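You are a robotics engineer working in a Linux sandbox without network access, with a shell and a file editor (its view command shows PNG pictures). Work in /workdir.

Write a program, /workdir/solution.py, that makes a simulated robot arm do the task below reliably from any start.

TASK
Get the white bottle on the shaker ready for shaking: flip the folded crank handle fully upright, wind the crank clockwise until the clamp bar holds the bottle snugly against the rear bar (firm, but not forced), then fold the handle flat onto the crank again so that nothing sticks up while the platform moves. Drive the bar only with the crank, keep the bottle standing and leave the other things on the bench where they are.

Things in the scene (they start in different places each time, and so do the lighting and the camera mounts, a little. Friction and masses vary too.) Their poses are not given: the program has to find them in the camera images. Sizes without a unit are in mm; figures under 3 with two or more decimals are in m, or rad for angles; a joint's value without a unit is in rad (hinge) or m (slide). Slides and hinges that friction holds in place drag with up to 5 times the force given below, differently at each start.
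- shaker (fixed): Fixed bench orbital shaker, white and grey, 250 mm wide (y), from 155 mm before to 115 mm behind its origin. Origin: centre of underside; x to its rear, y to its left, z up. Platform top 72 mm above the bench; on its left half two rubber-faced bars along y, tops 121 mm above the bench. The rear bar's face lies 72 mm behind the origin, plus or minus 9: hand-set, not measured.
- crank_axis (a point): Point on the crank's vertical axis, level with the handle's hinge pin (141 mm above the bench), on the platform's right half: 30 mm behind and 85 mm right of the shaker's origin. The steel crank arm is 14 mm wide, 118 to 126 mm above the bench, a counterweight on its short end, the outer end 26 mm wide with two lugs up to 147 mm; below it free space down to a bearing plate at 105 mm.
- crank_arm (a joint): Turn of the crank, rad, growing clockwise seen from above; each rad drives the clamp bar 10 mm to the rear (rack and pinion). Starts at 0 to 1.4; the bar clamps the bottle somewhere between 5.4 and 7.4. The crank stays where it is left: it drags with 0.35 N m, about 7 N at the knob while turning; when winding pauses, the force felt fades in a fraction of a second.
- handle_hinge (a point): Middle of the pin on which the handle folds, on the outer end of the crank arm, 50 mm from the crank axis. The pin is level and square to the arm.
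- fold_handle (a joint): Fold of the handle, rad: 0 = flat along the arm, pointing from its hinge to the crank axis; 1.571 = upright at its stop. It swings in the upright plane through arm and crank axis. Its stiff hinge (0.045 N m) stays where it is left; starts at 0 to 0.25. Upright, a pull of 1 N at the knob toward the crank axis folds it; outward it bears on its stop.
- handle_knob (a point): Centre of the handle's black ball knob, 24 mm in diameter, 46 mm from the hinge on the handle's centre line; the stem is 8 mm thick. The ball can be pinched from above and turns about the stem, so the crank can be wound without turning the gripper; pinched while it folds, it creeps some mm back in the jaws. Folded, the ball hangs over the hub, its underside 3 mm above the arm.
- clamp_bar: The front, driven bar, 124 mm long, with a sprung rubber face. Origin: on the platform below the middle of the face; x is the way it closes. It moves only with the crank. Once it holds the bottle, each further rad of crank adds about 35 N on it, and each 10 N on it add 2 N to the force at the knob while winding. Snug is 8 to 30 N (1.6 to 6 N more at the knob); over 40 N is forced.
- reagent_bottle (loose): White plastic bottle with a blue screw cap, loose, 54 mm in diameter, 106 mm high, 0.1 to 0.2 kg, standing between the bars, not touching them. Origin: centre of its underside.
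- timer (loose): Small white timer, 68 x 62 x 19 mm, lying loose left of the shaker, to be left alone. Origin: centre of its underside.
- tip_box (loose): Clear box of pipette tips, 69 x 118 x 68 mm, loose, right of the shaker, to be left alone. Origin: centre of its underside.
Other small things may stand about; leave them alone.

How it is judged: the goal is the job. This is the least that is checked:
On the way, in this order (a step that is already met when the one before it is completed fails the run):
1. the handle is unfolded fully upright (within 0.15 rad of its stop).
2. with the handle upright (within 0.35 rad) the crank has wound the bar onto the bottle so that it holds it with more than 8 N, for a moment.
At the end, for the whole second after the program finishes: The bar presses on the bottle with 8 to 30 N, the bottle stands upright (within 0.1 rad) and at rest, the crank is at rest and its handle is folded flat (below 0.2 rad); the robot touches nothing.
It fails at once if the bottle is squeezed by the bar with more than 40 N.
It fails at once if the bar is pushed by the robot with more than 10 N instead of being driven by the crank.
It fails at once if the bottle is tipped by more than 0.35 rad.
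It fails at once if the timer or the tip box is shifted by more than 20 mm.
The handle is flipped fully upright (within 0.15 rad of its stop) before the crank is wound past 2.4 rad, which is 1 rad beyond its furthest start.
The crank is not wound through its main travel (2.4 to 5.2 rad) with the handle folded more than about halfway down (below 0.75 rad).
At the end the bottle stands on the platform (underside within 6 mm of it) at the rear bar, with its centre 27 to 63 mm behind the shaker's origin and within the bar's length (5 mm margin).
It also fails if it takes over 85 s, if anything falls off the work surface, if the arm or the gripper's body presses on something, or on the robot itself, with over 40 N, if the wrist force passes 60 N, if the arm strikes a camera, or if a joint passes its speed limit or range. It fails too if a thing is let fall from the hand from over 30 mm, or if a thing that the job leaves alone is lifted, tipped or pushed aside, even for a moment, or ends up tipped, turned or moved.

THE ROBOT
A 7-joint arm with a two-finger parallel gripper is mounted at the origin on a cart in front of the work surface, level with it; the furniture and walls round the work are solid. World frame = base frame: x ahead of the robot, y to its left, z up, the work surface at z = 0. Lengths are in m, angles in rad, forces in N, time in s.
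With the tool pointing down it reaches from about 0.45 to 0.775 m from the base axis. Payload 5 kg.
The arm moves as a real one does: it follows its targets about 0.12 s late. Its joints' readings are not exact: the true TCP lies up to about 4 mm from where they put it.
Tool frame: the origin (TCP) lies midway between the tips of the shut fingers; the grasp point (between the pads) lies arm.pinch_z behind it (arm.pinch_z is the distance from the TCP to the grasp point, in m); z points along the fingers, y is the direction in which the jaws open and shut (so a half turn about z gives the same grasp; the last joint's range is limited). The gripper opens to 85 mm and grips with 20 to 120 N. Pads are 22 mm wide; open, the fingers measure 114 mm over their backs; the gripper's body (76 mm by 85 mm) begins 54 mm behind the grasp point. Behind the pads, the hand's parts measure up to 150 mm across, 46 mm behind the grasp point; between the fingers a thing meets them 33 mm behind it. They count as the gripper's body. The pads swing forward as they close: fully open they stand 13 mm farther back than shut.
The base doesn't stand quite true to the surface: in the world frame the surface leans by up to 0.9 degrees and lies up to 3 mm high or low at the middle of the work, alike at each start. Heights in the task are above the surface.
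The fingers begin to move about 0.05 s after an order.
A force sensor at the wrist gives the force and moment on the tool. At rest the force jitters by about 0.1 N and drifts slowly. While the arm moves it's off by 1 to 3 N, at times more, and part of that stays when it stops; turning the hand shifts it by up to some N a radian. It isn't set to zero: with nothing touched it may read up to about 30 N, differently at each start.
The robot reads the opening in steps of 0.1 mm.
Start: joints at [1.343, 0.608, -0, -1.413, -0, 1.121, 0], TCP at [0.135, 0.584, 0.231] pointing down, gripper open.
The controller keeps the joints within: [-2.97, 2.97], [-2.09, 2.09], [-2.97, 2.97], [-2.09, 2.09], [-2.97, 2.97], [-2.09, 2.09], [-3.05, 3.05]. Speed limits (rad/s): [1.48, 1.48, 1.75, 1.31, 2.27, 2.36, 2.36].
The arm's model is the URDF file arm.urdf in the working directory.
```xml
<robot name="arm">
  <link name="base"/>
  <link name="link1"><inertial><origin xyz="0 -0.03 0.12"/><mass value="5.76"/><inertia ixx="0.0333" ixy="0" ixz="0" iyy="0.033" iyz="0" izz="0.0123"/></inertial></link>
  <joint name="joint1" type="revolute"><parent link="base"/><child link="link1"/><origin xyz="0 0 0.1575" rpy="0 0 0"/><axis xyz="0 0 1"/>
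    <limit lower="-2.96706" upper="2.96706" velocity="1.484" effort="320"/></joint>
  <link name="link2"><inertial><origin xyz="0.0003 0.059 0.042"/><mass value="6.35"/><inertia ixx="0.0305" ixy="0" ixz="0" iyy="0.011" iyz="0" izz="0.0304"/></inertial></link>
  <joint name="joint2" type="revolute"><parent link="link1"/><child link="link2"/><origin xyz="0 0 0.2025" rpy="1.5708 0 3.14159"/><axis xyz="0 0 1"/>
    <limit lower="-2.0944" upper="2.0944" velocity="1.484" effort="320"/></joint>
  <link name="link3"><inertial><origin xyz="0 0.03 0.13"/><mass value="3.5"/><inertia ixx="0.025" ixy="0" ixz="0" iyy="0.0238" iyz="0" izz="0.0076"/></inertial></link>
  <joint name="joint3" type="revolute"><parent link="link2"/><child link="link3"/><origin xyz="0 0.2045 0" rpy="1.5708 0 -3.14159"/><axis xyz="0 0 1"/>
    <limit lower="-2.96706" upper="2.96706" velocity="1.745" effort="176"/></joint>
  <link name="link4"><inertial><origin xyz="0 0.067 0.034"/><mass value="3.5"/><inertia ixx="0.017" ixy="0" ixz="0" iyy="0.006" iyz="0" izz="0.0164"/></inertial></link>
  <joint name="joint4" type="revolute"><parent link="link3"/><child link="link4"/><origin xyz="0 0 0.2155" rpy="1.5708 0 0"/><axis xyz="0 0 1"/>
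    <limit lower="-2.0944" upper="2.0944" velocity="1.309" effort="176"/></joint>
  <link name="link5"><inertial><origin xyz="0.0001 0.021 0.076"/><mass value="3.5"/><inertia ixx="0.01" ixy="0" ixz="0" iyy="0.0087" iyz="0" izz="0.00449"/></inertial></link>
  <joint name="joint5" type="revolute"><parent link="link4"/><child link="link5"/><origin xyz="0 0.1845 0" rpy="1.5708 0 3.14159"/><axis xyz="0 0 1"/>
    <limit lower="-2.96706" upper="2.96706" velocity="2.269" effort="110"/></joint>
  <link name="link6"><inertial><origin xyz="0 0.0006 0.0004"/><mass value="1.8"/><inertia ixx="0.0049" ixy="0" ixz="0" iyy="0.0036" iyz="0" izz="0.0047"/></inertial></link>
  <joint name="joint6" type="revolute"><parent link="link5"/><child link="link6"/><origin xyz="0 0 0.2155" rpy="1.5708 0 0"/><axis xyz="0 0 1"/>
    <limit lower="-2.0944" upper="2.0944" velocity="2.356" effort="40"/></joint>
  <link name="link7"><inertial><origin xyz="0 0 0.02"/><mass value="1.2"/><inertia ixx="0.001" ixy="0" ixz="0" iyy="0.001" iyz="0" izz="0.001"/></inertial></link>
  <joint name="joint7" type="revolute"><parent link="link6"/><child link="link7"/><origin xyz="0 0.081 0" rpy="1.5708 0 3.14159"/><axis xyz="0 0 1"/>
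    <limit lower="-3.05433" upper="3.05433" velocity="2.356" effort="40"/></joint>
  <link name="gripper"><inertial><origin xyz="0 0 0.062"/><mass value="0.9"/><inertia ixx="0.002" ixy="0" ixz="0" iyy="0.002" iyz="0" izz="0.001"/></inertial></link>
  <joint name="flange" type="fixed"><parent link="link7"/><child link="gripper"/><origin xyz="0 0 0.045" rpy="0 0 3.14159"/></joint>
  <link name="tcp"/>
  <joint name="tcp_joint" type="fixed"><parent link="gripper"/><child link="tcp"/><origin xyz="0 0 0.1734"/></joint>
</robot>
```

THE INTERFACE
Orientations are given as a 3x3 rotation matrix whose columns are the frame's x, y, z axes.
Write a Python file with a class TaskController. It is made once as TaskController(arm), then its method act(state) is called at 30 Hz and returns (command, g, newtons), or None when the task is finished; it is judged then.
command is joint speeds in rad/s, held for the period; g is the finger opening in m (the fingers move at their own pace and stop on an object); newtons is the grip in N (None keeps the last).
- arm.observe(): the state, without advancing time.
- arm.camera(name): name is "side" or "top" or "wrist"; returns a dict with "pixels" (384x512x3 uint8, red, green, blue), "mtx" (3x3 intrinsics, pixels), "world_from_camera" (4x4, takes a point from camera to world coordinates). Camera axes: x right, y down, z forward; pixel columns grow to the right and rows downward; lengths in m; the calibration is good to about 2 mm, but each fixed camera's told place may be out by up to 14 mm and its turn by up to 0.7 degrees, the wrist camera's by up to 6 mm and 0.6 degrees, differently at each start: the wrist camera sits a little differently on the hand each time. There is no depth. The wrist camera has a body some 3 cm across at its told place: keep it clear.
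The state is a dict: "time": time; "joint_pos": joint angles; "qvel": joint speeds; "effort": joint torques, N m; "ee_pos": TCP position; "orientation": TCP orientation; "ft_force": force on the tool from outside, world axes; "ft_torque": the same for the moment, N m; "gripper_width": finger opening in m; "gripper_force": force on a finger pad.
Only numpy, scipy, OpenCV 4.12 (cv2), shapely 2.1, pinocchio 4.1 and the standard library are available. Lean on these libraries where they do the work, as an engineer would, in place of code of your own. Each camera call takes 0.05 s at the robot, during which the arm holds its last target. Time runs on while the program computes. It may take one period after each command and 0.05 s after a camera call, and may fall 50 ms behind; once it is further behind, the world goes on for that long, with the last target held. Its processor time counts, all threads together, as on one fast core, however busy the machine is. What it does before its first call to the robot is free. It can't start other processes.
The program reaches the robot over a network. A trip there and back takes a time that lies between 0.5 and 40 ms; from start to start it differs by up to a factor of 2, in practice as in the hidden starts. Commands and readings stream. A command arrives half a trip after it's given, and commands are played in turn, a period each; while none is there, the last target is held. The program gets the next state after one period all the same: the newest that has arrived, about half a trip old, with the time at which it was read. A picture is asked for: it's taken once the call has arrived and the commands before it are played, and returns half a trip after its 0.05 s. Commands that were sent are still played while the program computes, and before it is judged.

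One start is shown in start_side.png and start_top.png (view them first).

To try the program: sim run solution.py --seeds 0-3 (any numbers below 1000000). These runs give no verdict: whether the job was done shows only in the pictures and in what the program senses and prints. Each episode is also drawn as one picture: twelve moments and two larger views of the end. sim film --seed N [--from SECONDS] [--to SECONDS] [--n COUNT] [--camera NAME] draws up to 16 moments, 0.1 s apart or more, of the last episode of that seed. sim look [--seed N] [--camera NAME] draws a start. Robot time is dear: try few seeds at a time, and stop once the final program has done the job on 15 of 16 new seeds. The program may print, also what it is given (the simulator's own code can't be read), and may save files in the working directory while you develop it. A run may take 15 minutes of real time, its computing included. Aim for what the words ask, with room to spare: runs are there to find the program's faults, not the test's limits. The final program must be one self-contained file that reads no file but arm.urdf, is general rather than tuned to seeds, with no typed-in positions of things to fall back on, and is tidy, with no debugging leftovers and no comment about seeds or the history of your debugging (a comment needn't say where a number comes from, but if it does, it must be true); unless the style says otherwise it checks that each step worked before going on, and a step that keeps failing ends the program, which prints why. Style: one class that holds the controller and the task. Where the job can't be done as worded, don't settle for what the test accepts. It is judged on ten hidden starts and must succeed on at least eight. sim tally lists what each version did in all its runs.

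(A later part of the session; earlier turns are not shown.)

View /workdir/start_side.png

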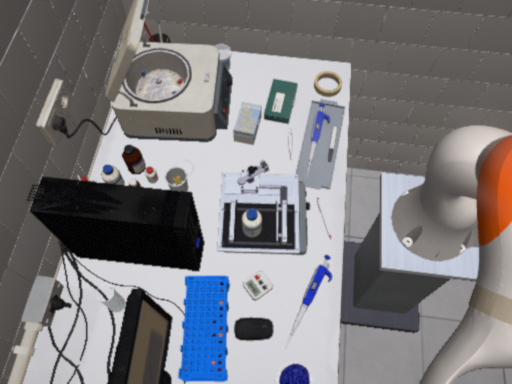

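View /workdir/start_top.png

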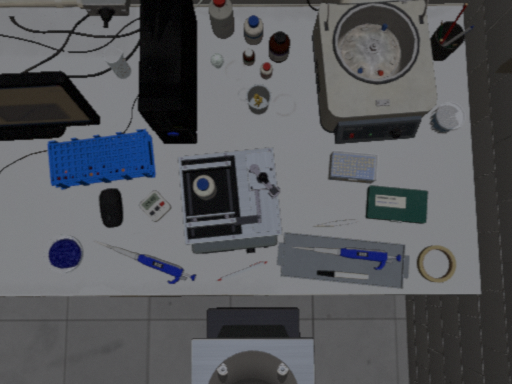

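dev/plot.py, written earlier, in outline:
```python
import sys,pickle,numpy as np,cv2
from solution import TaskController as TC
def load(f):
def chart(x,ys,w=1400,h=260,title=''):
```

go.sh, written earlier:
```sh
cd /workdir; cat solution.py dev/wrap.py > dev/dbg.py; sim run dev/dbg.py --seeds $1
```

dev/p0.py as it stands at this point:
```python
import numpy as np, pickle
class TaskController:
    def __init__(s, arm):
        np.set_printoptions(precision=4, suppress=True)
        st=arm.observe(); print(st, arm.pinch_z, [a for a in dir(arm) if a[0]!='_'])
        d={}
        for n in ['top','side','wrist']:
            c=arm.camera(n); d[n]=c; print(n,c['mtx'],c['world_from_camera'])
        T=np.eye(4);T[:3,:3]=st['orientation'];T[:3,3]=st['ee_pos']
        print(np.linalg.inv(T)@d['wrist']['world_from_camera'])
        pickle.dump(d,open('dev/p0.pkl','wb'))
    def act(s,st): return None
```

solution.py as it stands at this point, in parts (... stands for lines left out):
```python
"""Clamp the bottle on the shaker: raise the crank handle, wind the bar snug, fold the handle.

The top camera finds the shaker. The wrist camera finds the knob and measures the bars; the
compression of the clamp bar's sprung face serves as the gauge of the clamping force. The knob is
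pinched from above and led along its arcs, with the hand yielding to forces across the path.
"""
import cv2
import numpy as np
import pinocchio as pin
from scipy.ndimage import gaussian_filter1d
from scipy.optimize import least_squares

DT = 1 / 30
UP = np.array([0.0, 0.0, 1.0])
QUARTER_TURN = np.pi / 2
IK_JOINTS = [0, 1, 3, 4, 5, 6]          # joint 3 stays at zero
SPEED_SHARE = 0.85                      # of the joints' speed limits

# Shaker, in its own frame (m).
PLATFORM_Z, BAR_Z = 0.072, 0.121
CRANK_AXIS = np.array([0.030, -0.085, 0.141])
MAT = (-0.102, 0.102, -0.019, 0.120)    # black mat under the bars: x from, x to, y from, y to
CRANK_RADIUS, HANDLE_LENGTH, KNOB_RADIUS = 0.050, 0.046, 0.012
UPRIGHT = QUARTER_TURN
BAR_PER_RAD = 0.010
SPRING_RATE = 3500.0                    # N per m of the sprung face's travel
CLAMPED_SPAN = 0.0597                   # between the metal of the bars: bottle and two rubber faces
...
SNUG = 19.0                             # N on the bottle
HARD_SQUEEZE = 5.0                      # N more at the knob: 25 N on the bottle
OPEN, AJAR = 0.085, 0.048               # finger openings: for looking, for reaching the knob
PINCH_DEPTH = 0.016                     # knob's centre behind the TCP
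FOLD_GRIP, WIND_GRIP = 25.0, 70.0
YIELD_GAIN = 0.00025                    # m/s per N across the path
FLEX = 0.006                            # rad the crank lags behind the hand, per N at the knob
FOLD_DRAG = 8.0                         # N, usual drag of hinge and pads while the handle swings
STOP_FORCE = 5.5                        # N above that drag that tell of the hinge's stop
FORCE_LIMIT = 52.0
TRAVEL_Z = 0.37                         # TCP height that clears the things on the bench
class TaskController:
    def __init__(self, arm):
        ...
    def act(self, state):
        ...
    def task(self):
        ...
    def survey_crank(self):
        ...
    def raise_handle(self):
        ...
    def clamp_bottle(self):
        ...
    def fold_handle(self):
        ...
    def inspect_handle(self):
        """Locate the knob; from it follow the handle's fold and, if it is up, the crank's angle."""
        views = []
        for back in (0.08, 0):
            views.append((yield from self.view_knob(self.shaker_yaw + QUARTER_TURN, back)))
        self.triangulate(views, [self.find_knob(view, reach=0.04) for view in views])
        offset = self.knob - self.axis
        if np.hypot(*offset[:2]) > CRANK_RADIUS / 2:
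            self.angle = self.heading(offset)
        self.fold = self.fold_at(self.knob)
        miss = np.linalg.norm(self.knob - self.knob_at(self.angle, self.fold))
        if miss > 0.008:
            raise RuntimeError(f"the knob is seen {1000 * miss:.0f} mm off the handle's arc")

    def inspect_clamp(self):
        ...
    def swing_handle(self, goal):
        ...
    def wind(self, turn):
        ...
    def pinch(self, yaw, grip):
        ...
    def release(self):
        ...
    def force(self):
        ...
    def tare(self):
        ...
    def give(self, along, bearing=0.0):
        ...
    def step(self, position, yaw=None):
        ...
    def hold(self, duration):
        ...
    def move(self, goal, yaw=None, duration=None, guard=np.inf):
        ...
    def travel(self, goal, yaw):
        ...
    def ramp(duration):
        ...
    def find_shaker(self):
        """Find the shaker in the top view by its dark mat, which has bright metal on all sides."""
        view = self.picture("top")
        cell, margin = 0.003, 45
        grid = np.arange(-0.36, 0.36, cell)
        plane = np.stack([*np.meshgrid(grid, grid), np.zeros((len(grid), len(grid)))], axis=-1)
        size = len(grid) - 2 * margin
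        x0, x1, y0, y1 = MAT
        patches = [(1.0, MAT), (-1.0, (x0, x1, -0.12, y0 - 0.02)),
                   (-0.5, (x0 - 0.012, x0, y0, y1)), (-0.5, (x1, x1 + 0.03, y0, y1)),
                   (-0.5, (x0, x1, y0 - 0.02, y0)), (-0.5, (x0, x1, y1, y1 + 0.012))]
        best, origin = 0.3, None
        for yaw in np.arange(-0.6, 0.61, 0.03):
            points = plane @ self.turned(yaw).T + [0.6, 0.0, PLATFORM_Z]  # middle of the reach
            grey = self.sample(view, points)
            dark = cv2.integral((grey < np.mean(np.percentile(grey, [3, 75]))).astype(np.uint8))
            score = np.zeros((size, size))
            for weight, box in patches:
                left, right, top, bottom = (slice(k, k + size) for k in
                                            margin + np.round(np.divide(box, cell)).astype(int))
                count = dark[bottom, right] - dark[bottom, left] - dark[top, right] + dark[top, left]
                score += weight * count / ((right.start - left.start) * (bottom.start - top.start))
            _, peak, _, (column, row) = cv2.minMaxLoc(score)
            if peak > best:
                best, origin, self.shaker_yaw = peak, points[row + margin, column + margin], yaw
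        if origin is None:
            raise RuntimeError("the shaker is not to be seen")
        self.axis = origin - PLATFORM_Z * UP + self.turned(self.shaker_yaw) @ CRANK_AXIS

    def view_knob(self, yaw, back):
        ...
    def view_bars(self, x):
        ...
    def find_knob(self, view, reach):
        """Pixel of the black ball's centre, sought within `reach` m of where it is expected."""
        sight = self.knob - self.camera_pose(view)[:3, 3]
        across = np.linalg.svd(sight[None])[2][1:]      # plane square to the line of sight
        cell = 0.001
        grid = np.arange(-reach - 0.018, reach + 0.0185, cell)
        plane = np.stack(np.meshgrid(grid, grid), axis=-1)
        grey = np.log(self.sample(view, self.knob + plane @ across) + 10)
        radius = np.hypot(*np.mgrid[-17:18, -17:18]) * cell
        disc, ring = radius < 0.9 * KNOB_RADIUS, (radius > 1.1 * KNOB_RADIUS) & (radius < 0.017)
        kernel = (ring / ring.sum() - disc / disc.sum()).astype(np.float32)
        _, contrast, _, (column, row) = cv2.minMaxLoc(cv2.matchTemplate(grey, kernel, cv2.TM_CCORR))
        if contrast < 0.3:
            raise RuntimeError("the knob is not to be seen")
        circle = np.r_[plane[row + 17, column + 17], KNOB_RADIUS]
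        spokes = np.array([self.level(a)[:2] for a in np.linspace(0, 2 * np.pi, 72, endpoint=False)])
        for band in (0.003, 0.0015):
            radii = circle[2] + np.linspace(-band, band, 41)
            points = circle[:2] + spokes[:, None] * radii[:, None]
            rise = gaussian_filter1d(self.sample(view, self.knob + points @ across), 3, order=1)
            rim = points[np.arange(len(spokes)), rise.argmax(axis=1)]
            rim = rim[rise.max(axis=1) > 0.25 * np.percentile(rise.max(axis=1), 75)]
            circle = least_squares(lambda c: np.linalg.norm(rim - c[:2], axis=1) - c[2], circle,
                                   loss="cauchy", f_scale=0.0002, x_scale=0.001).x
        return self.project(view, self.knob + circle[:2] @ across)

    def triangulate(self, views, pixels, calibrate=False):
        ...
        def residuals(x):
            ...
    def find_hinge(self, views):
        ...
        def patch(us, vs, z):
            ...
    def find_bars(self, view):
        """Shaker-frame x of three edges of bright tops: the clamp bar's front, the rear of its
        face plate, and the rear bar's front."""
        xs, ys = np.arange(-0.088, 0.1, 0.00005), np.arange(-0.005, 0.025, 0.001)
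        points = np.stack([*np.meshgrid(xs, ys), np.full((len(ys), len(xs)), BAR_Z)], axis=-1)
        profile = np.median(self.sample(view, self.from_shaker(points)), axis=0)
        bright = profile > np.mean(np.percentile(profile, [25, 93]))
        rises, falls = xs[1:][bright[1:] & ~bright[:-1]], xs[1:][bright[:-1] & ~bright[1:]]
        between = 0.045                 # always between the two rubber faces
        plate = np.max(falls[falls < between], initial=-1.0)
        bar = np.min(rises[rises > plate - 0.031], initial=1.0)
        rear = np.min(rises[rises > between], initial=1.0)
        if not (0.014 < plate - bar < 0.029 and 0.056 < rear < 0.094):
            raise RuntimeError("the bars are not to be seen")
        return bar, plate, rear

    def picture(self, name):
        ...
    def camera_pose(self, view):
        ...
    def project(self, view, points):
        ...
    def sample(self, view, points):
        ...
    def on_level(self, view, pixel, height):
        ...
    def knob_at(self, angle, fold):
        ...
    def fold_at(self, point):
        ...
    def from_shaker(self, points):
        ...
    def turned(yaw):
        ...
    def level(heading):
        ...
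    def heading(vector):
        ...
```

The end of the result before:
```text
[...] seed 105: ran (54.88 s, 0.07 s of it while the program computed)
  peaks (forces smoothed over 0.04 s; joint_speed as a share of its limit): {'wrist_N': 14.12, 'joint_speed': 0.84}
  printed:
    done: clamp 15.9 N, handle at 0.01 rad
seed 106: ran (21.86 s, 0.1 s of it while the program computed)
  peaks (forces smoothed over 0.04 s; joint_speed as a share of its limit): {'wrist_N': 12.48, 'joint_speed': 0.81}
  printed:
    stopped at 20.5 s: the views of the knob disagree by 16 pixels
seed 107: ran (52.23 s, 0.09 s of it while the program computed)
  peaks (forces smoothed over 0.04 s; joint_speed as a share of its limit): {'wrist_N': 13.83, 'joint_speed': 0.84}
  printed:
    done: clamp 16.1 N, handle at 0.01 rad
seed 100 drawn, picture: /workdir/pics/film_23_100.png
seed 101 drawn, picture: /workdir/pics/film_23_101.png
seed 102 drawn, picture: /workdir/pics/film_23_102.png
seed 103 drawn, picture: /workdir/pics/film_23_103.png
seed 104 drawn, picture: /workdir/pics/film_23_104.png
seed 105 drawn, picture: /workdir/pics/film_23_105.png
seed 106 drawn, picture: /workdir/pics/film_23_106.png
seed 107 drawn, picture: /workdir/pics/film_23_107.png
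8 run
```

```bash
cd /workdir; mv dev/log_* dev/old; sh dev/go.sh 106; cat > dev/off4.py <<'E'
from plot import *
np.set_printoptions(precision=2,suppress=True)
L=load(sys.argv[1]); V=[e for e in L if e[0]=='v']; g=lambda e:dict(e[2],grey=e[2]['grey'].astype(np.float32)); ims=[]
for e in V[1:7]:
  T=TC.__new__(TC); T.__dict__.update(e[4]); p=T.find_knob(g(e),.04); im=cv2.cvtColor(e[2]['grey'],cv2.COLOR_GRAY2BGR)
  cv2.circle(im,tuple(p.round().astype(int)),3,(0,0,255),-1); cv2.circle(im,tuple(T.project(g(e),T.knob).round().astype(int)),2,(0,255,0),-1); ims.append(im)
cv2.imwrite('dev/a.png',np.vstack([np.hstack(ims[:3]),np.hstack(ims[3:])]))
E
python dev/off4.py dev/log_*
```

View /workdir/dev/a.png

```text
seed 106: ran (21.86 s, 0.1 s of it while the program computed)
  peaks (forces smoothed over 0.04 s; joint_speed as a share of its limit): {'wrist_N': 12.48, 'joint_speed': 0.81}
  printed:
    log dev/log_+0.1.pkl
    8.5 axis [ 0.5813 -0.1294  0.145 ] yaw -0.03 ang 3.66 fold 0.20 [-0.0003 -0.0003 -0.0001 -0.0003 -0.0014  0.0038]
    stopped at 20.5 s: the views of the knob disagree by 16 pixels
seed 106 drawn, picture: /workdir/pics/film_24_106.png
1 run
```

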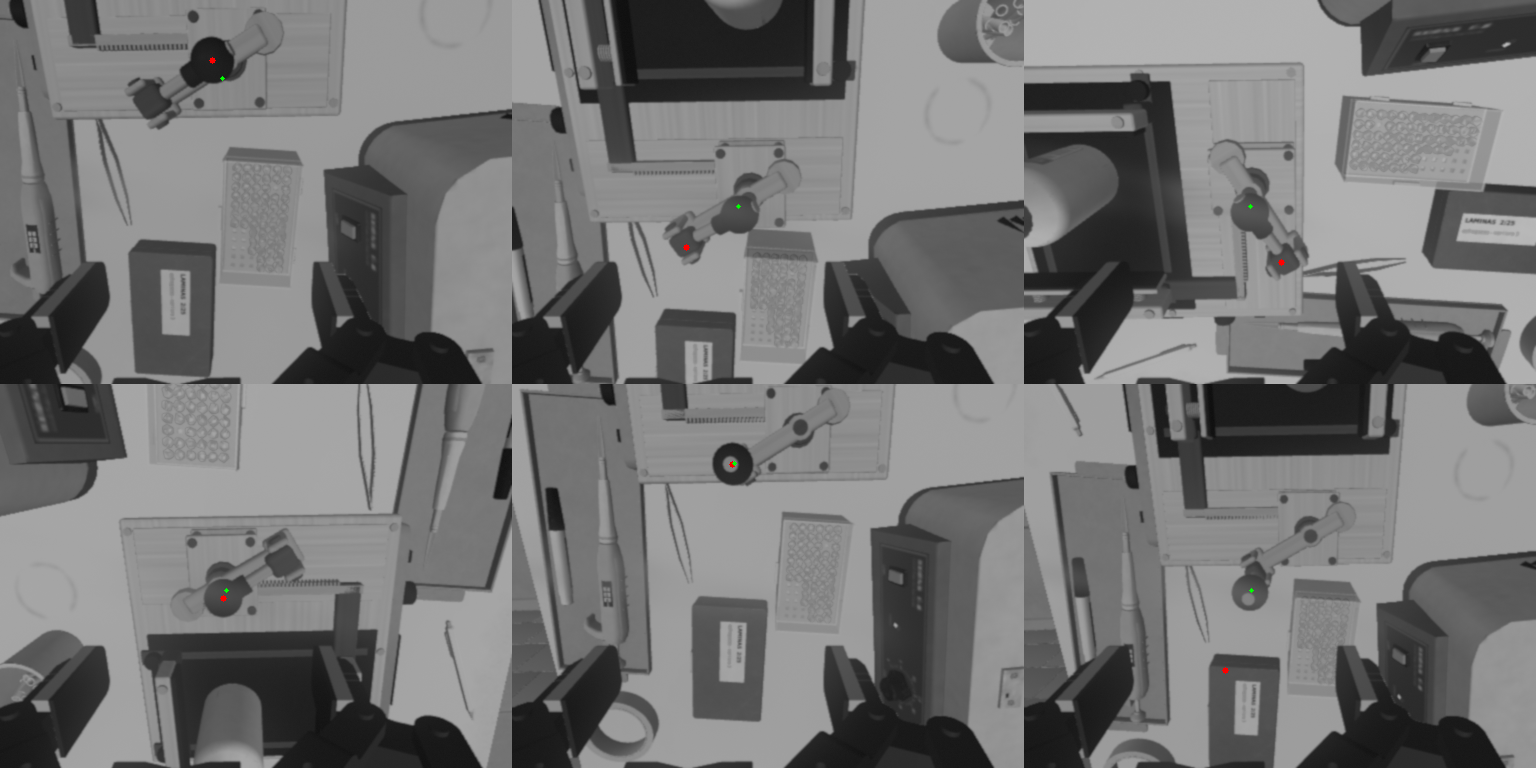

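```bash
cd /workdir; python - <<'E'
s=open('solution.py').read()
def rep(a,b):
    global s
    assert s.count(a)==1,a
    s=s.replace(a,b)
a=s.index("        grey = np.log(self.sample"); b=s.index("        circle = np.r_[plane")
s=s[:a]+'''        grey = cv2.GaussianBlur(self.sample(view, self.knob + plane @ across), (0, 0), 0.8)
        # Score the share of a ring that lies on dark-to-bright edges: glare does little to it.
        slopes = np.array(np.gradient(grey))
        slopes /= np.hypot(*slopes) + 0.03 * np.median(grey)
        offsets = np.mgrid[-17:18, -17:18] * cell
        ring = np.exp(-((np.hypot(*offsets) - KNOB_RADIUS) / cell) ** 2)
        kernels = (offsets / KNOB_RADIUS * ring / ring.sum()).astype(np.float32)
        score = sum(cv2.matchTemplate(s, k, cv2.TM_CCORR) for s, k in zip(slopes, kernels))
        _, peak, _, (column, row) = cv2.minMaxLoc(score)
        if peak < 0.25:
            raise RuntimeError("the knob is not to be seen")
'''+s[b:]
rep('''        bright = profile > np.mean(np.percentile(profile, [25, 93]))
        rises, falls = xs[1:][bright[1:] & ~bright[:-1]], xs[1:][bright[:-1] & ~bright[1:]]
''','''        slope = gaussian_filter1d(profile, 12, order=1)
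        rises, falls = (xs[find_peaks(s, height=0.33 * slope.max())[0]] for s in (slope, -slope))
''')
rep("from scipy.optimize import least_squares\n","from scipy.optimize import least_squares\nfrom scipy.signal import find_peaks\n")
rep("dark = cv2.integral((grey < np.mean(np.percentile(grey, [3, 75]))).astype(np.uint8))",
    "dark = cv2.integral(np.clip((0.8 - grey / np.percentile(grey, 75)) / 0.25, 0, 1))")
rep("best, origin = 0.3, None","best, origin = 0.2, None")
rep('''        self.triangulate(views, [self.find_knob(view, reach=0.04) for view in views])
''','''        try:
            self.triangulate(views, [self.find_knob(view, reach=0.012) for view in views])
        except RuntimeError:            # not where the hand left it
            self.triangulate(views, [self.find_knob(view, reach=0.05) for view in views])
''')
open('solution.py','w').write(s)
E
for s in $(seq 200 223); do sim look --seed $s --camera top; done | sed 's/picture: //' > dev/looks.txt
cat > dev/off5.py <<'E'
from plot import *
import solution, glob
np.set_printoptions(precision=2,suppress=True); rng=np.random.default_rng(0)
def glare(v,a,c):
    Y,X=np.mgrid[:384,:512]; w=a*np.exp(-((X-c[0])**2+(Y-c[1])**2)/(2*rng.uniform(40,90)**2)); g=v['grey'].astype(np.float32)
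    return dict(v,grey=(g*(1-w)+w*1.1*np.percentile(g,80)).astype(np.float32))
peaks=[]; mm=cv2.minMaxLoc
def spy(s):
    r=mm(s); t=s.copy(); cv2.circle(t,r[3],6,-1,-1); peaks.append((r[1],t.max())); return r
cv2.minMaxLoc=spy
K={0:[],.35:[],.55:[]}; B={0:[],.35:[],.55:[]}; H={0:[],.35:[],.55:[]}
for f in glob.glob('dev/log_*')+glob.glob('dev/old/log_*'):
  L=load(f); prev=None; sv=[]
  for e in L:
    if e[0]=='s': prev=e; continue
    if e[1]!='wrist': continue
    T=TC.__new__(TC); T.__dict__.update(e[4]); v=dict(e[2],grey=e[2]['grey'].astype(np.float32))
    if 'view_bars' in prev[4]:
        r0=np.array(T.find_bars(v))*1000; print(np.diff(r0),end='')
        for a in (.35,.55):
          for i in range(4):
            try: B[a].append(np.diff(np.array(T.find_bars(glare(v,a,T.project(v,T.from_shaker(np.array([rng.uniform(-.07,.08),.01,.121]))))))*1000-r0))
            except RuntimeError: B[a].append([99,99])
    else:
        p0=T.find_knob(v,.02); k=T.knob.copy()
        if len(sv)<4: sv.append(v)
        for a in K:
          for i in range(2):
            T.knob=k+rng.uniform(-.008,.008,3)
            try: p=T.find_knob(glare(v,a,p0+rng.normal(0,15,2)),.04)
            except RuntimeError: p=p0+99
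            K[a].append((np.linalg.norm(p-p0),*peaks[-1]))
  print()
  T=TC.__new__(TC); T.__dict__.update([e for e in L if e[0]=='v'][2][4]); T.axis=T.axis.copy(); T.triangulate(sv,[T.find_knob(v,.025) for v in sv],True); T.find_hinge(sv); a0,f0=T.angle,T.fold
  for a in (.35,.55):
      T.find_hinge([glare(v,a,(240,230)) for v in sv]); H[a].append((T.angle-a0,T.fold-f0))
for a in K:
    k=np.array(K[a]); print(a,len(k),'bad',(k[:,0]>1).sum(),'err',np.percentile(k[:,0],[50,95,99]),'peak',np.percentile(k[:,1],[0,5,50]),'margin',np.percentile(k[:,1]-k[:,2],[0,5,50]))
    if a: print(' bars',np.percentile(np.abs(B[a]),[50,95,100],axis=0).T,'hinge',np.abs(H[a]).max(0))
c=pickle.load(open('dev/p0.pkl','rb'))['top']; ims=[]
for f in open('dev/looks.txt').read().split()+['pics/look_%d.png'%i for i in [1,2,5,6,7,8,9,10,11,12]]+['start_top.png']:
    v=dict(grey=cv2.imread(f).max(2).astype(np.float32),mtx=c['mtx'],pose=c['world_from_camera'])
    T=TC.__new__(TC); T.mount_error=np.zeros(6); T.picture=lambda n:v; peaks.clear(); T.find_shaker(); a0,y0=T.axis,T.shaker_yaw; o=[max(peaks)[0]]
    g=np.arange(-.16,.16,.0015); ims.append(T.sample(v,T.from_shaker(np.stack([*np.meshgrid(g,g),np.full((len(g),)*2,.072)],-1))))
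    for a in (.35,.55):
        w=glare(v,a,T.project(v,T.from_shaker(np.array([0,.05,.07])))+rng.normal(0,20,2)); T.picture=lambda n:w; peaks.clear()
        try: T.find_shaker(); o+=[max(peaks)[0],np.linalg.norm(T.axis-a0)*1000,T.shaker_yaw-y0]
        except RuntimeError: o+=[max(peaks)[0],-1,-1]
    print(a0,np.array(o))
cv2.imwrite('dev/a.png',np.vstack([np.hstack(ims[i:i+7]) for i in range(0,35,7)]))
E
python dev/off5.py
```

View /workdir/dev/a.png

```text

[ 26.8  125.35][22.25 59.2 ][22.45 59.1 ]
[ 26.75 102.55][21.75 59.35][21.7 59.5]
[ 26.95 123.3 ][21.95 59.5 ][22.15 59.3 ]
[ 26.5  124.65][22.45 59.6 ][22.55 59.5 ]
[ 26.55 110.95][21.6  59.25][21.6 59.2]
[ 26.85 123.45][22.85 59.45][21.85 59.4 ][22.   59.35]
[ 26.8 111.7][22.15 59.6 ][21.9  59.85]
[ 26.5 126.8][22.05 59.65][22.05 59.7 ]
0 176 bad 2 err [0.04 0.11 5.1 ] peak [0.53 0.64 0.75] margin [0.04 0.13 0.27]
0.35 176 bad 3 err [ 0.04  0.09 18.07] peak [0.41 0.57 0.68] margin [0.02 0.09 0.25]
 bars [[0.   0.05 0.1 ]
 [0.   0.05 0.05]] hinge [0.   0.02]
0.55 176 bad 5 err [ 0.04  0.12 55.33] peak [0.39 0.51 0.63] margin [0.02 0.07 0.23]
 bars [[0.   0.1  0.1 ]
 [0.   0.05 0.1 ]] hinge [0.01 0.02]
[ 0.54 -0.04  0.14] [0.41 0.5  0.   0.   0.53 0.   0.  ]
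[ 0.58 -0.05  0.14] [0.51 0.56 0.   0.   0.48 3.   0.  ]
[ 0.58 -0.05  0.14] [ 0.51  0.52  4.88 -0.03  0.41  3.    0.  ]
[ 0.58 -0.08  0.14] [0.48 0.57 0.   0.   0.44 2.47 0.03]
[ 0.56 -0.03  0.14] [ 0.49  0.55  4.6  -0.03  0.4   2.32 -0.03]
[ 0.59 -0.11  0.14] [0.43 0.52 0.   0.   0.37 3.   0.  ]
[ 0.57 -0.06  0.14] [0.58 0.56 5.48 0.03 0.31 5.48 0.03]
[ 0.56 -0.08  0.14] [0.57 0.56 0.   0.   0.61 0.   0.  ]
[ 0.62 -0.05  0.14] [0.48 0.55 0.   0.   0.43 0.   0.  ]
[ 0.52 -0.07  0.14] [ 0.49  0.54  3.    0.    0.37  7.22 -0.03]
[ 0.6  -0.02  0.14] [0.52 0.57 0.   0.   0.43 0.   0.  ]
[ 0.57 -0.07  0.14] [0.48 0.6  0.   0.   0.47 3.   0.  ]
[ 0.61 -0.1   0.14] [0.41 0.49 0.   0.   0.26 0.   0.  ]
[ 0.58 -0.06  0.14] [0.47 0.53 0.   0.   0.37 0.   0.  ]
[ 0.56 -0.08  0.14] [0.46 0.56 0.   0.   0.28 0.   0.  ]
[ 0.63 -0.09  0.14] [0.45 0.55 0.   0.   0.51 0.   0.  ]
[ 0.61 -0.06  0.14] [0.59 0.57 0.   0.   0.48 3.   0.  ]
[ 0.61 -0.02  0.14] [0.45 0.48 0.   0.   0.41 2.27 0.03]
[ 0.61 -0.05  0.14] [0.52 0.57 3.   0.   0.4  0.   0.  ]
[ 0.61 -0.07  0.14] [  0.52   0.45   5.01   0.03   0.27 272.05  -0.18]
[ 0.61 -0.09  0.14] [0.58 0.56 0.   0.   0.29 0.   0.  ]
[ 0.58 -0.07  0.14] [0.57 0.57 3.   0.   0.38 3.   0.  ]
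[ 0.58 -0.02  0.14] [ 0.48  0.56  0.    0.    0.26  4.3  -0.03]
[ 0.57 -0.09  0.14] [0.59 0.59 0.   0.   0.47 6.21 0.03]
[0.61 0.01 0.14] [0.22 0.4  0.   0.   0.31 0.   0.  ]
[ 0.56 -0.1   0.14] [0.52 0.59 0.   0.   0.44 0.   0.  ]
[ 0.56 -0.06  0.14] [ 0.49  0.53  5.46 -0.03  0.43  3.    0.  ]
[ 0.58 -0.04  0.14] [0.56 0.6  0.   0.   0.42 0.   0.  ]
[ 0.58 -0.08  0.14] [0.49 0.56 2.58 0.03 0.25 2.58 0.03]
[ 0.58 -0.    0.14] [0.36 0.5  0.   0.   0.42 4.24 0.  ]
[0.58 0.   0.14] [0.6  0.61 0.   0.   0.46 0.   0.  ]
[ 0.61 -0.1   0.14] [ 0.46  0.55  6.69 -0.03  0.43  6.69 -0.03]
[ 0.59 -0.08  0.14] [0.56 0.56 0.   0.   0.46 0.   0.  ]
[ 0.51 -0.08  0.14] [0.43 0.56 0.   0.   0.5  0.   0.  ]
[0.55 0.   0.14] [0.56 0.59 0.   0.   0.49 0.   0.  ]
[ WARN:0@22.799] global loadsave.cpp:1063 imwrite_ Unsupported depth image for selected encoder is fallbacked to CV_8U.
```

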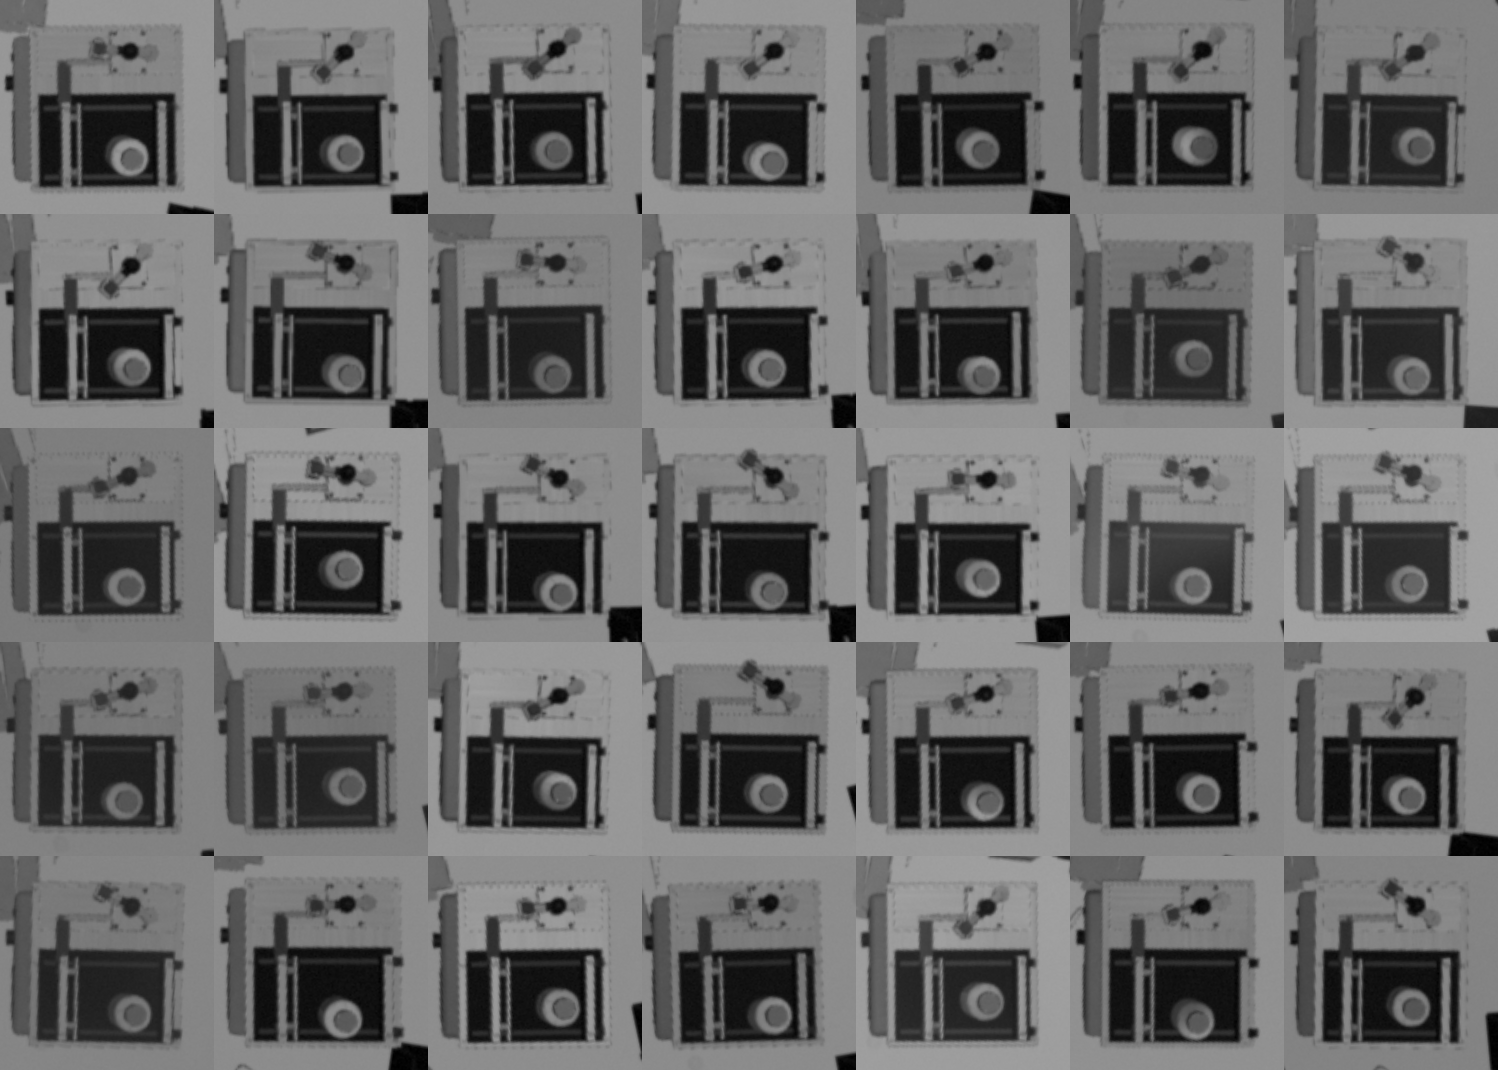

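```bash
cd /workdir; python - <<'E'
s=open('solution.py').read()
a=s.index("        best, origin = 0.2, None"); b=s.index("            score = np.zeros((size")
s=s[:a]+'''        best, origin = 0.35, None
        for yaw, threshold in product(np.arange(-0.6, 0.61, 0.03), (0.4, 0.6, 0.75)):
            points = plane @ self.turned(yaw).T + [0.6, 0.0, PLATFORM_Z]  # middle of the reach
            grey = self.sample(view, points)
            dark = cv2.integral((grey < threshold * np.percentile(grey, 75)).astype(np.uint8))
'''+s[b:]
s=s.replace("import cv2\n","from itertools import product\n\nimport cv2\n")
open('solution.py','w').write(s)
t=open('dev/off5.py').read()
t=t.replace("try: p=T.find_knob(glare(v,a,p0+rng.normal(0,15,2)),.04)","try: w=glare(v,a,p0+rng.normal(0,15,2)); p=T.find_knob(w,.04)")
t=t.replace("            K[a].append(","""            if np.linalg.norm(p-p0)>1 or peaks[-1][0]-peaks[-1][1]<.05:
                im=cv2.cvtColor(w['grey'].astype(np.uint8),cv2.COLOR_GRAY2BGR); cv2.circle(im,tuple(p.round().astype(int)),2,(0,0,255),-1); cv2.circle(im,tuple(p0.round().astype(int)),1,(0,255,0),-1); BAD.append(cv2.resize(cv2.getRectSubPix(im,(180,180),tuple(p0)),(360,360)))
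            K[a].append(""").replace("peaks=[];","BAD=[];peaks=[];")
t=t.replace("c=pickle.load","if BAD: BAD+=[BAD[0]*0]*(-len(BAD)%5); cv2.imwrite('dev/b.png',np.vstack([np.hstack(BAD[i:i+5]) for i in range(0,len(BAD),5)]))\nc=pickle.load")
open('dev/off5.py','w').write(t)
E
python dev/off5.py | tail -40
```

View /workdir/dev/b.png

```text
 bars [[0.   0.05 0.1 ]
 [0.   0.05 0.05]] hinge [0.   0.02]
0.55 176 bad 5 err [ 0.04  0.12 55.33] peak [0.39 0.51 0.63] margin [0.02 0.07 0.23]
 bars [[0.   0.1  0.1 ]
 [0.   0.05 0.1 ]] hinge [0.01 0.02]
[ 0.54 -0.04  0.14] [0.62 0.55 0.   0.   0.6  0.   0.  ]
[ 0.58 -0.05  0.14] [ 0.6   0.56  2.76  0.03  0.57  4.61 -0.03]
[ 0.58 -0.05  0.14] [0.59 0.56 0.   0.   0.53 0.   0.  ]
[ 0.58 -0.08  0.14] [0.58 0.59 0.   0.   0.49 2.47 0.03]
[ 0.56 -0.03  0.14] [0.6  0.58 0.   0.   0.57 0.   0.  ]
[ 0.59 -0.12  0.14] [0.55 0.57 3.   0.   0.48 0.   0.  ]
[ 0.57 -0.06  0.14] [0.6  0.58 0.   0.   0.56 5.48 0.03]
[ 0.56 -0.08  0.14] [ 0.6   0.57  5.45 -0.03  0.63  0.    0.  ]
[ 0.62 -0.05  0.14] [ 0.61  0.61  5.16 -0.03  0.58  5.16 -0.03]
[ 0.52 -0.08  0.14] [ 0.6   0.57  6.07 -0.03  0.53  6.07 -0.03]
[ 0.6  -0.02  0.14] [0.59 0.57 3.   0.   0.51 0.   0.  ]
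[ 0.57 -0.07  0.14] [0.61 0.61 0.   0.   0.59 0.   0.  ]
[ 0.61 -0.1   0.14] [0.6  0.55 3.   0.   0.56 0.   0.  ]
[ 0.58 -0.06  0.14] [0.65 0.55 0.   0.   0.54 0.   0.  ]
[ 0.56 -0.08  0.14] [0.58 0.59 0.   0.   0.58 0.   0.  ]
[ 0.63 -0.09  0.14] [ 0.61  0.59  0.    0.    0.63  2.93 -0.03]
[ 0.61 -0.06  0.14] [0.62 0.6  0.   0.   0.56 3.   0.  ]
[ 0.61 -0.02  0.14] [0.6  0.54 6.75 0.03 0.52 9.   0.  ]
[ 0.61 -0.05  0.14] [0.59 0.59 3.   0.   0.53 0.   0.  ]
[ 0.62 -0.06  0.14] [0.57 0.51 0.   0.   0.45 0.   0.  ]
[ 0.61 -0.09  0.14] [0.6  0.57 0.   0.   0.55 0.   0.  ]
[ 0.58 -0.07  0.14] [0.63 0.59 3.   0.   0.52 3.   0.  ]
[ 0.58 -0.03  0.14] [0.6  0.58 4.3  0.03 0.5  0.   0.  ]
[ 0.57 -0.09  0.14] [0.63 0.62 0.   0.   0.59 6.21 0.03]
[0.62 0.01 0.14] [ 0.51  0.5   2.98 -0.03  0.45  0.    0.  ]
[ 0.56 -0.1   0.14] [0.64 0.6  3.   0.   0.61 0.   0.  ]
[ 0.55 -0.06  0.14] [0.6  0.56 0.   0.   0.55 2.28 0.03]
[ 0.58 -0.04  0.14] [0.63 0.62 0.   0.   0.58 0.   0.  ]
[ 0.58 -0.08  0.14] [0.58 0.6  3.   0.   0.51 0.   0.  ]
[ 0.58 -0.    0.14] [0.59 0.57 0.   0.   0.44 0.   0.  ]
[0.58 0.   0.14] [0.63 0.63 0.   0.   0.6  0.   0.  ]
[ 0.61 -0.1   0.14] [0.62 0.56 0.   0.   0.6  0.   0.  ]
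[ 0.59 -0.08  0.14] [0.61 0.57 3.98 0.03 0.66 6.33 0.03]
[ 0.51 -0.08  0.14] [0.63 0.6  0.   0.   0.61 3.   0.  ]
[0.55 0.   0.14] [0.61 0.6  0.   0.   0.59 0.   0.  ]
[ WARN:0@46.503] global loadsave.cpp:1063 imwrite_ Unsupported depth image for selected encoder is fallbacked to CV_8U.
```

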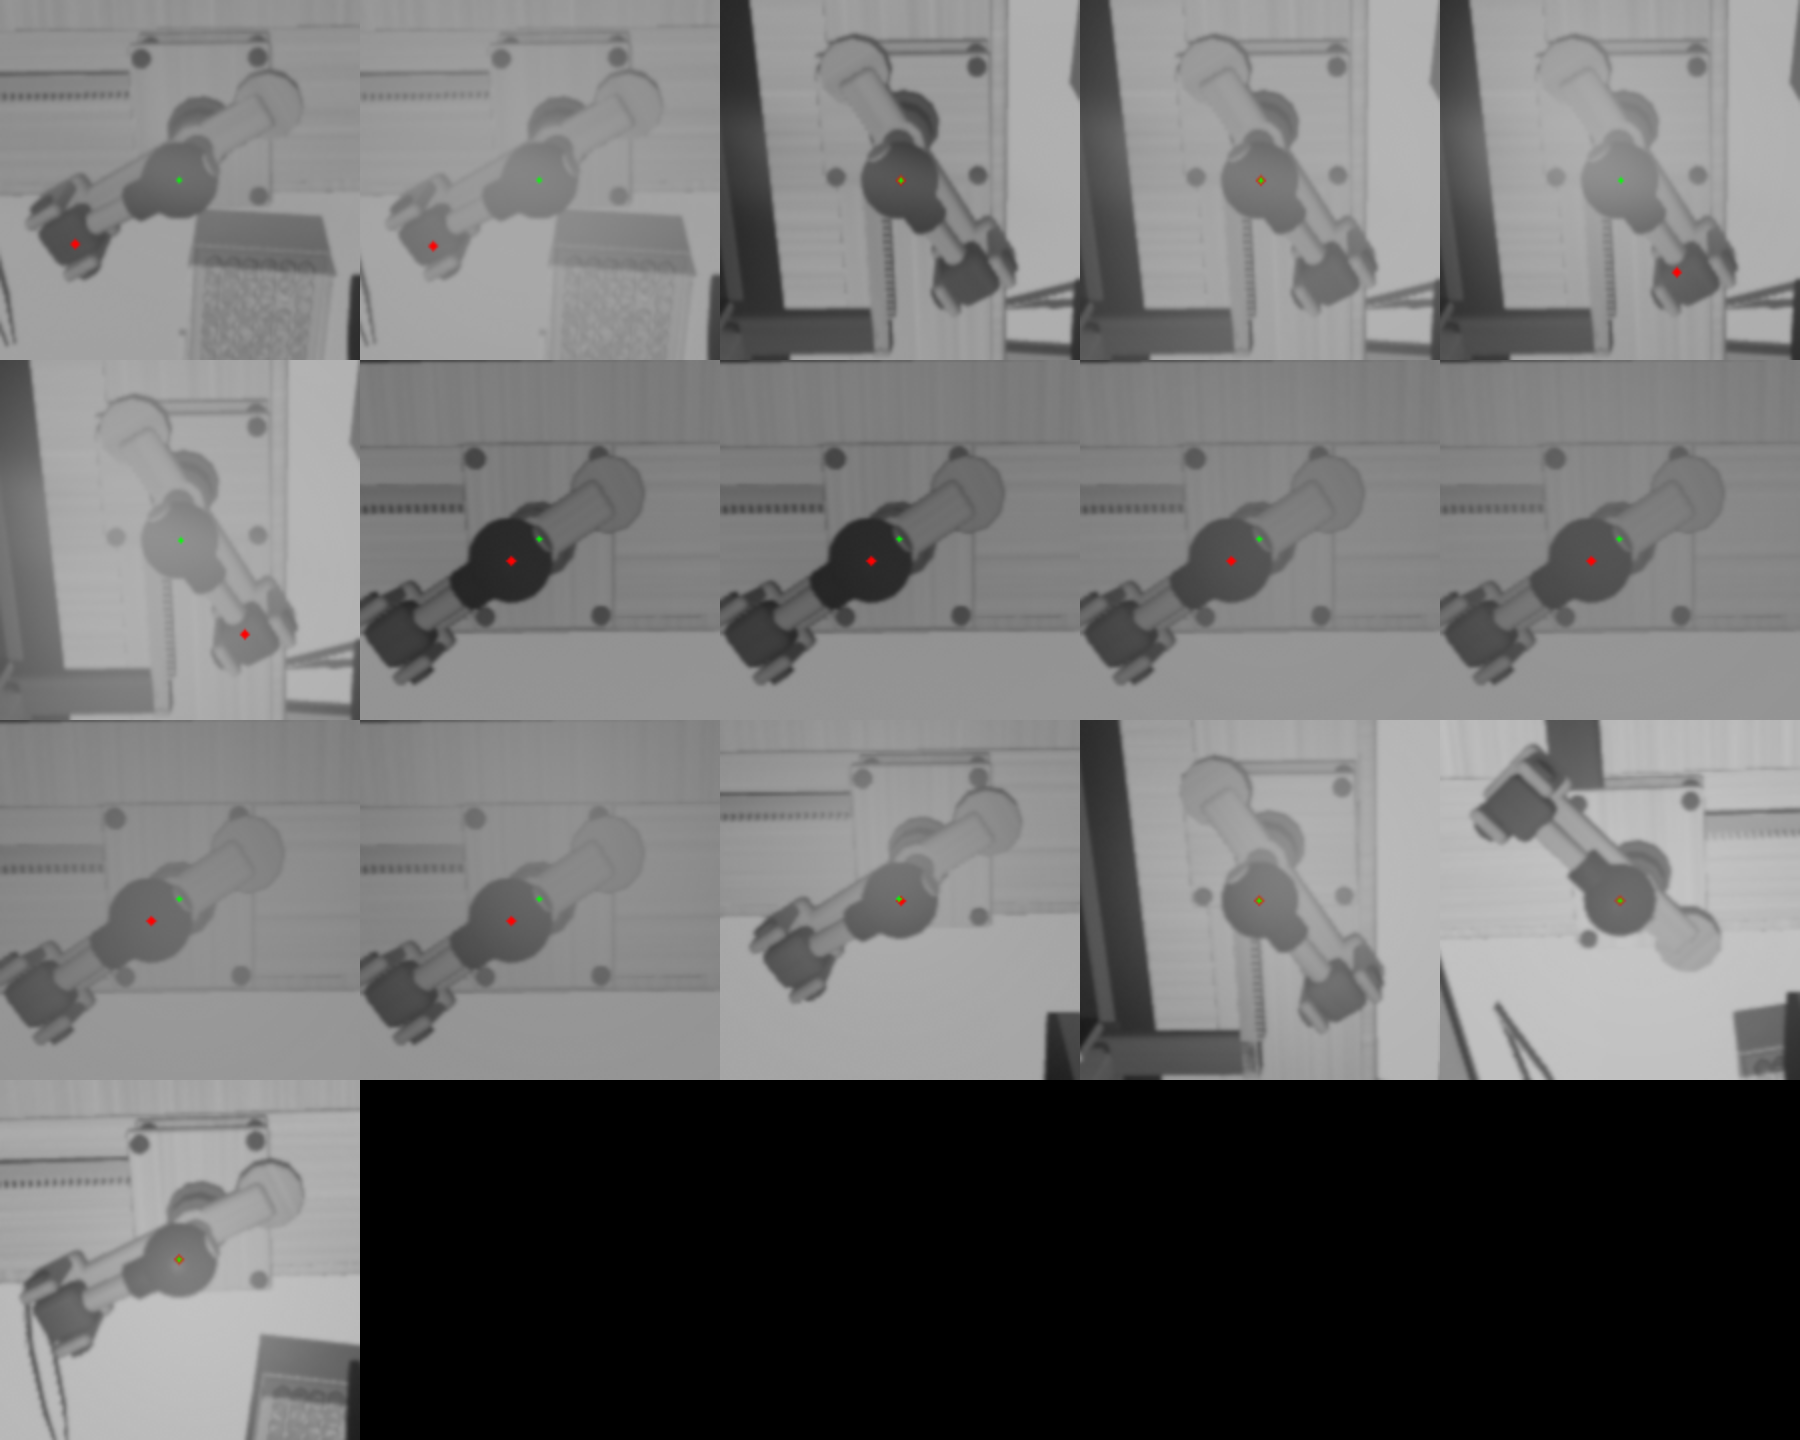

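```bash
cd /workdir; sed -i 's/p0=T.find_knob(v,.02)/p0=T.find_knob(v,.03)/' dev/off5.py; sed '/^c=pickle/,$d' dev/off5.py > dev/off6.py; for e in 0.015 0.007; do sed -i -E "s/np.hypot\(\*slopes\) \+ [0-9.]+/np.hypot(*slopes) + $e/" solution.py; echo $e; python dev/off6.py | grep bad; done
```

```text
0.015
0 176 bad 0 err [0.04 0.1  0.14] peak [0.6  0.7  0.82] margin [0.03 0.12 0.26]
0.35 176 bad 1 err [0.04 0.09 0.11] peak [0.5  0.64 0.77] margin [0.01 0.07 0.25]
0.55 176 bad 3 err [ 0.04  0.1  55.33] peak [0.49 0.59 0.73] margin [0.01 0.05 0.22]
0.007
0 176 bad 2 err [0.04 0.11 0.94] peak [0.65 0.74 0.87] margin [0.01 0.1  0.25]
0.35 176 bad 4 err [ 0.04  0.09 68.89] peak [0.57 0.68 0.83] margin [0.02 0.06 0.24]
0.55 176 bad 7 err [ 0.04  0.13 58.49] peak [0.58 0.65 0.8 ] margin [0.   0.02 0.22]
```

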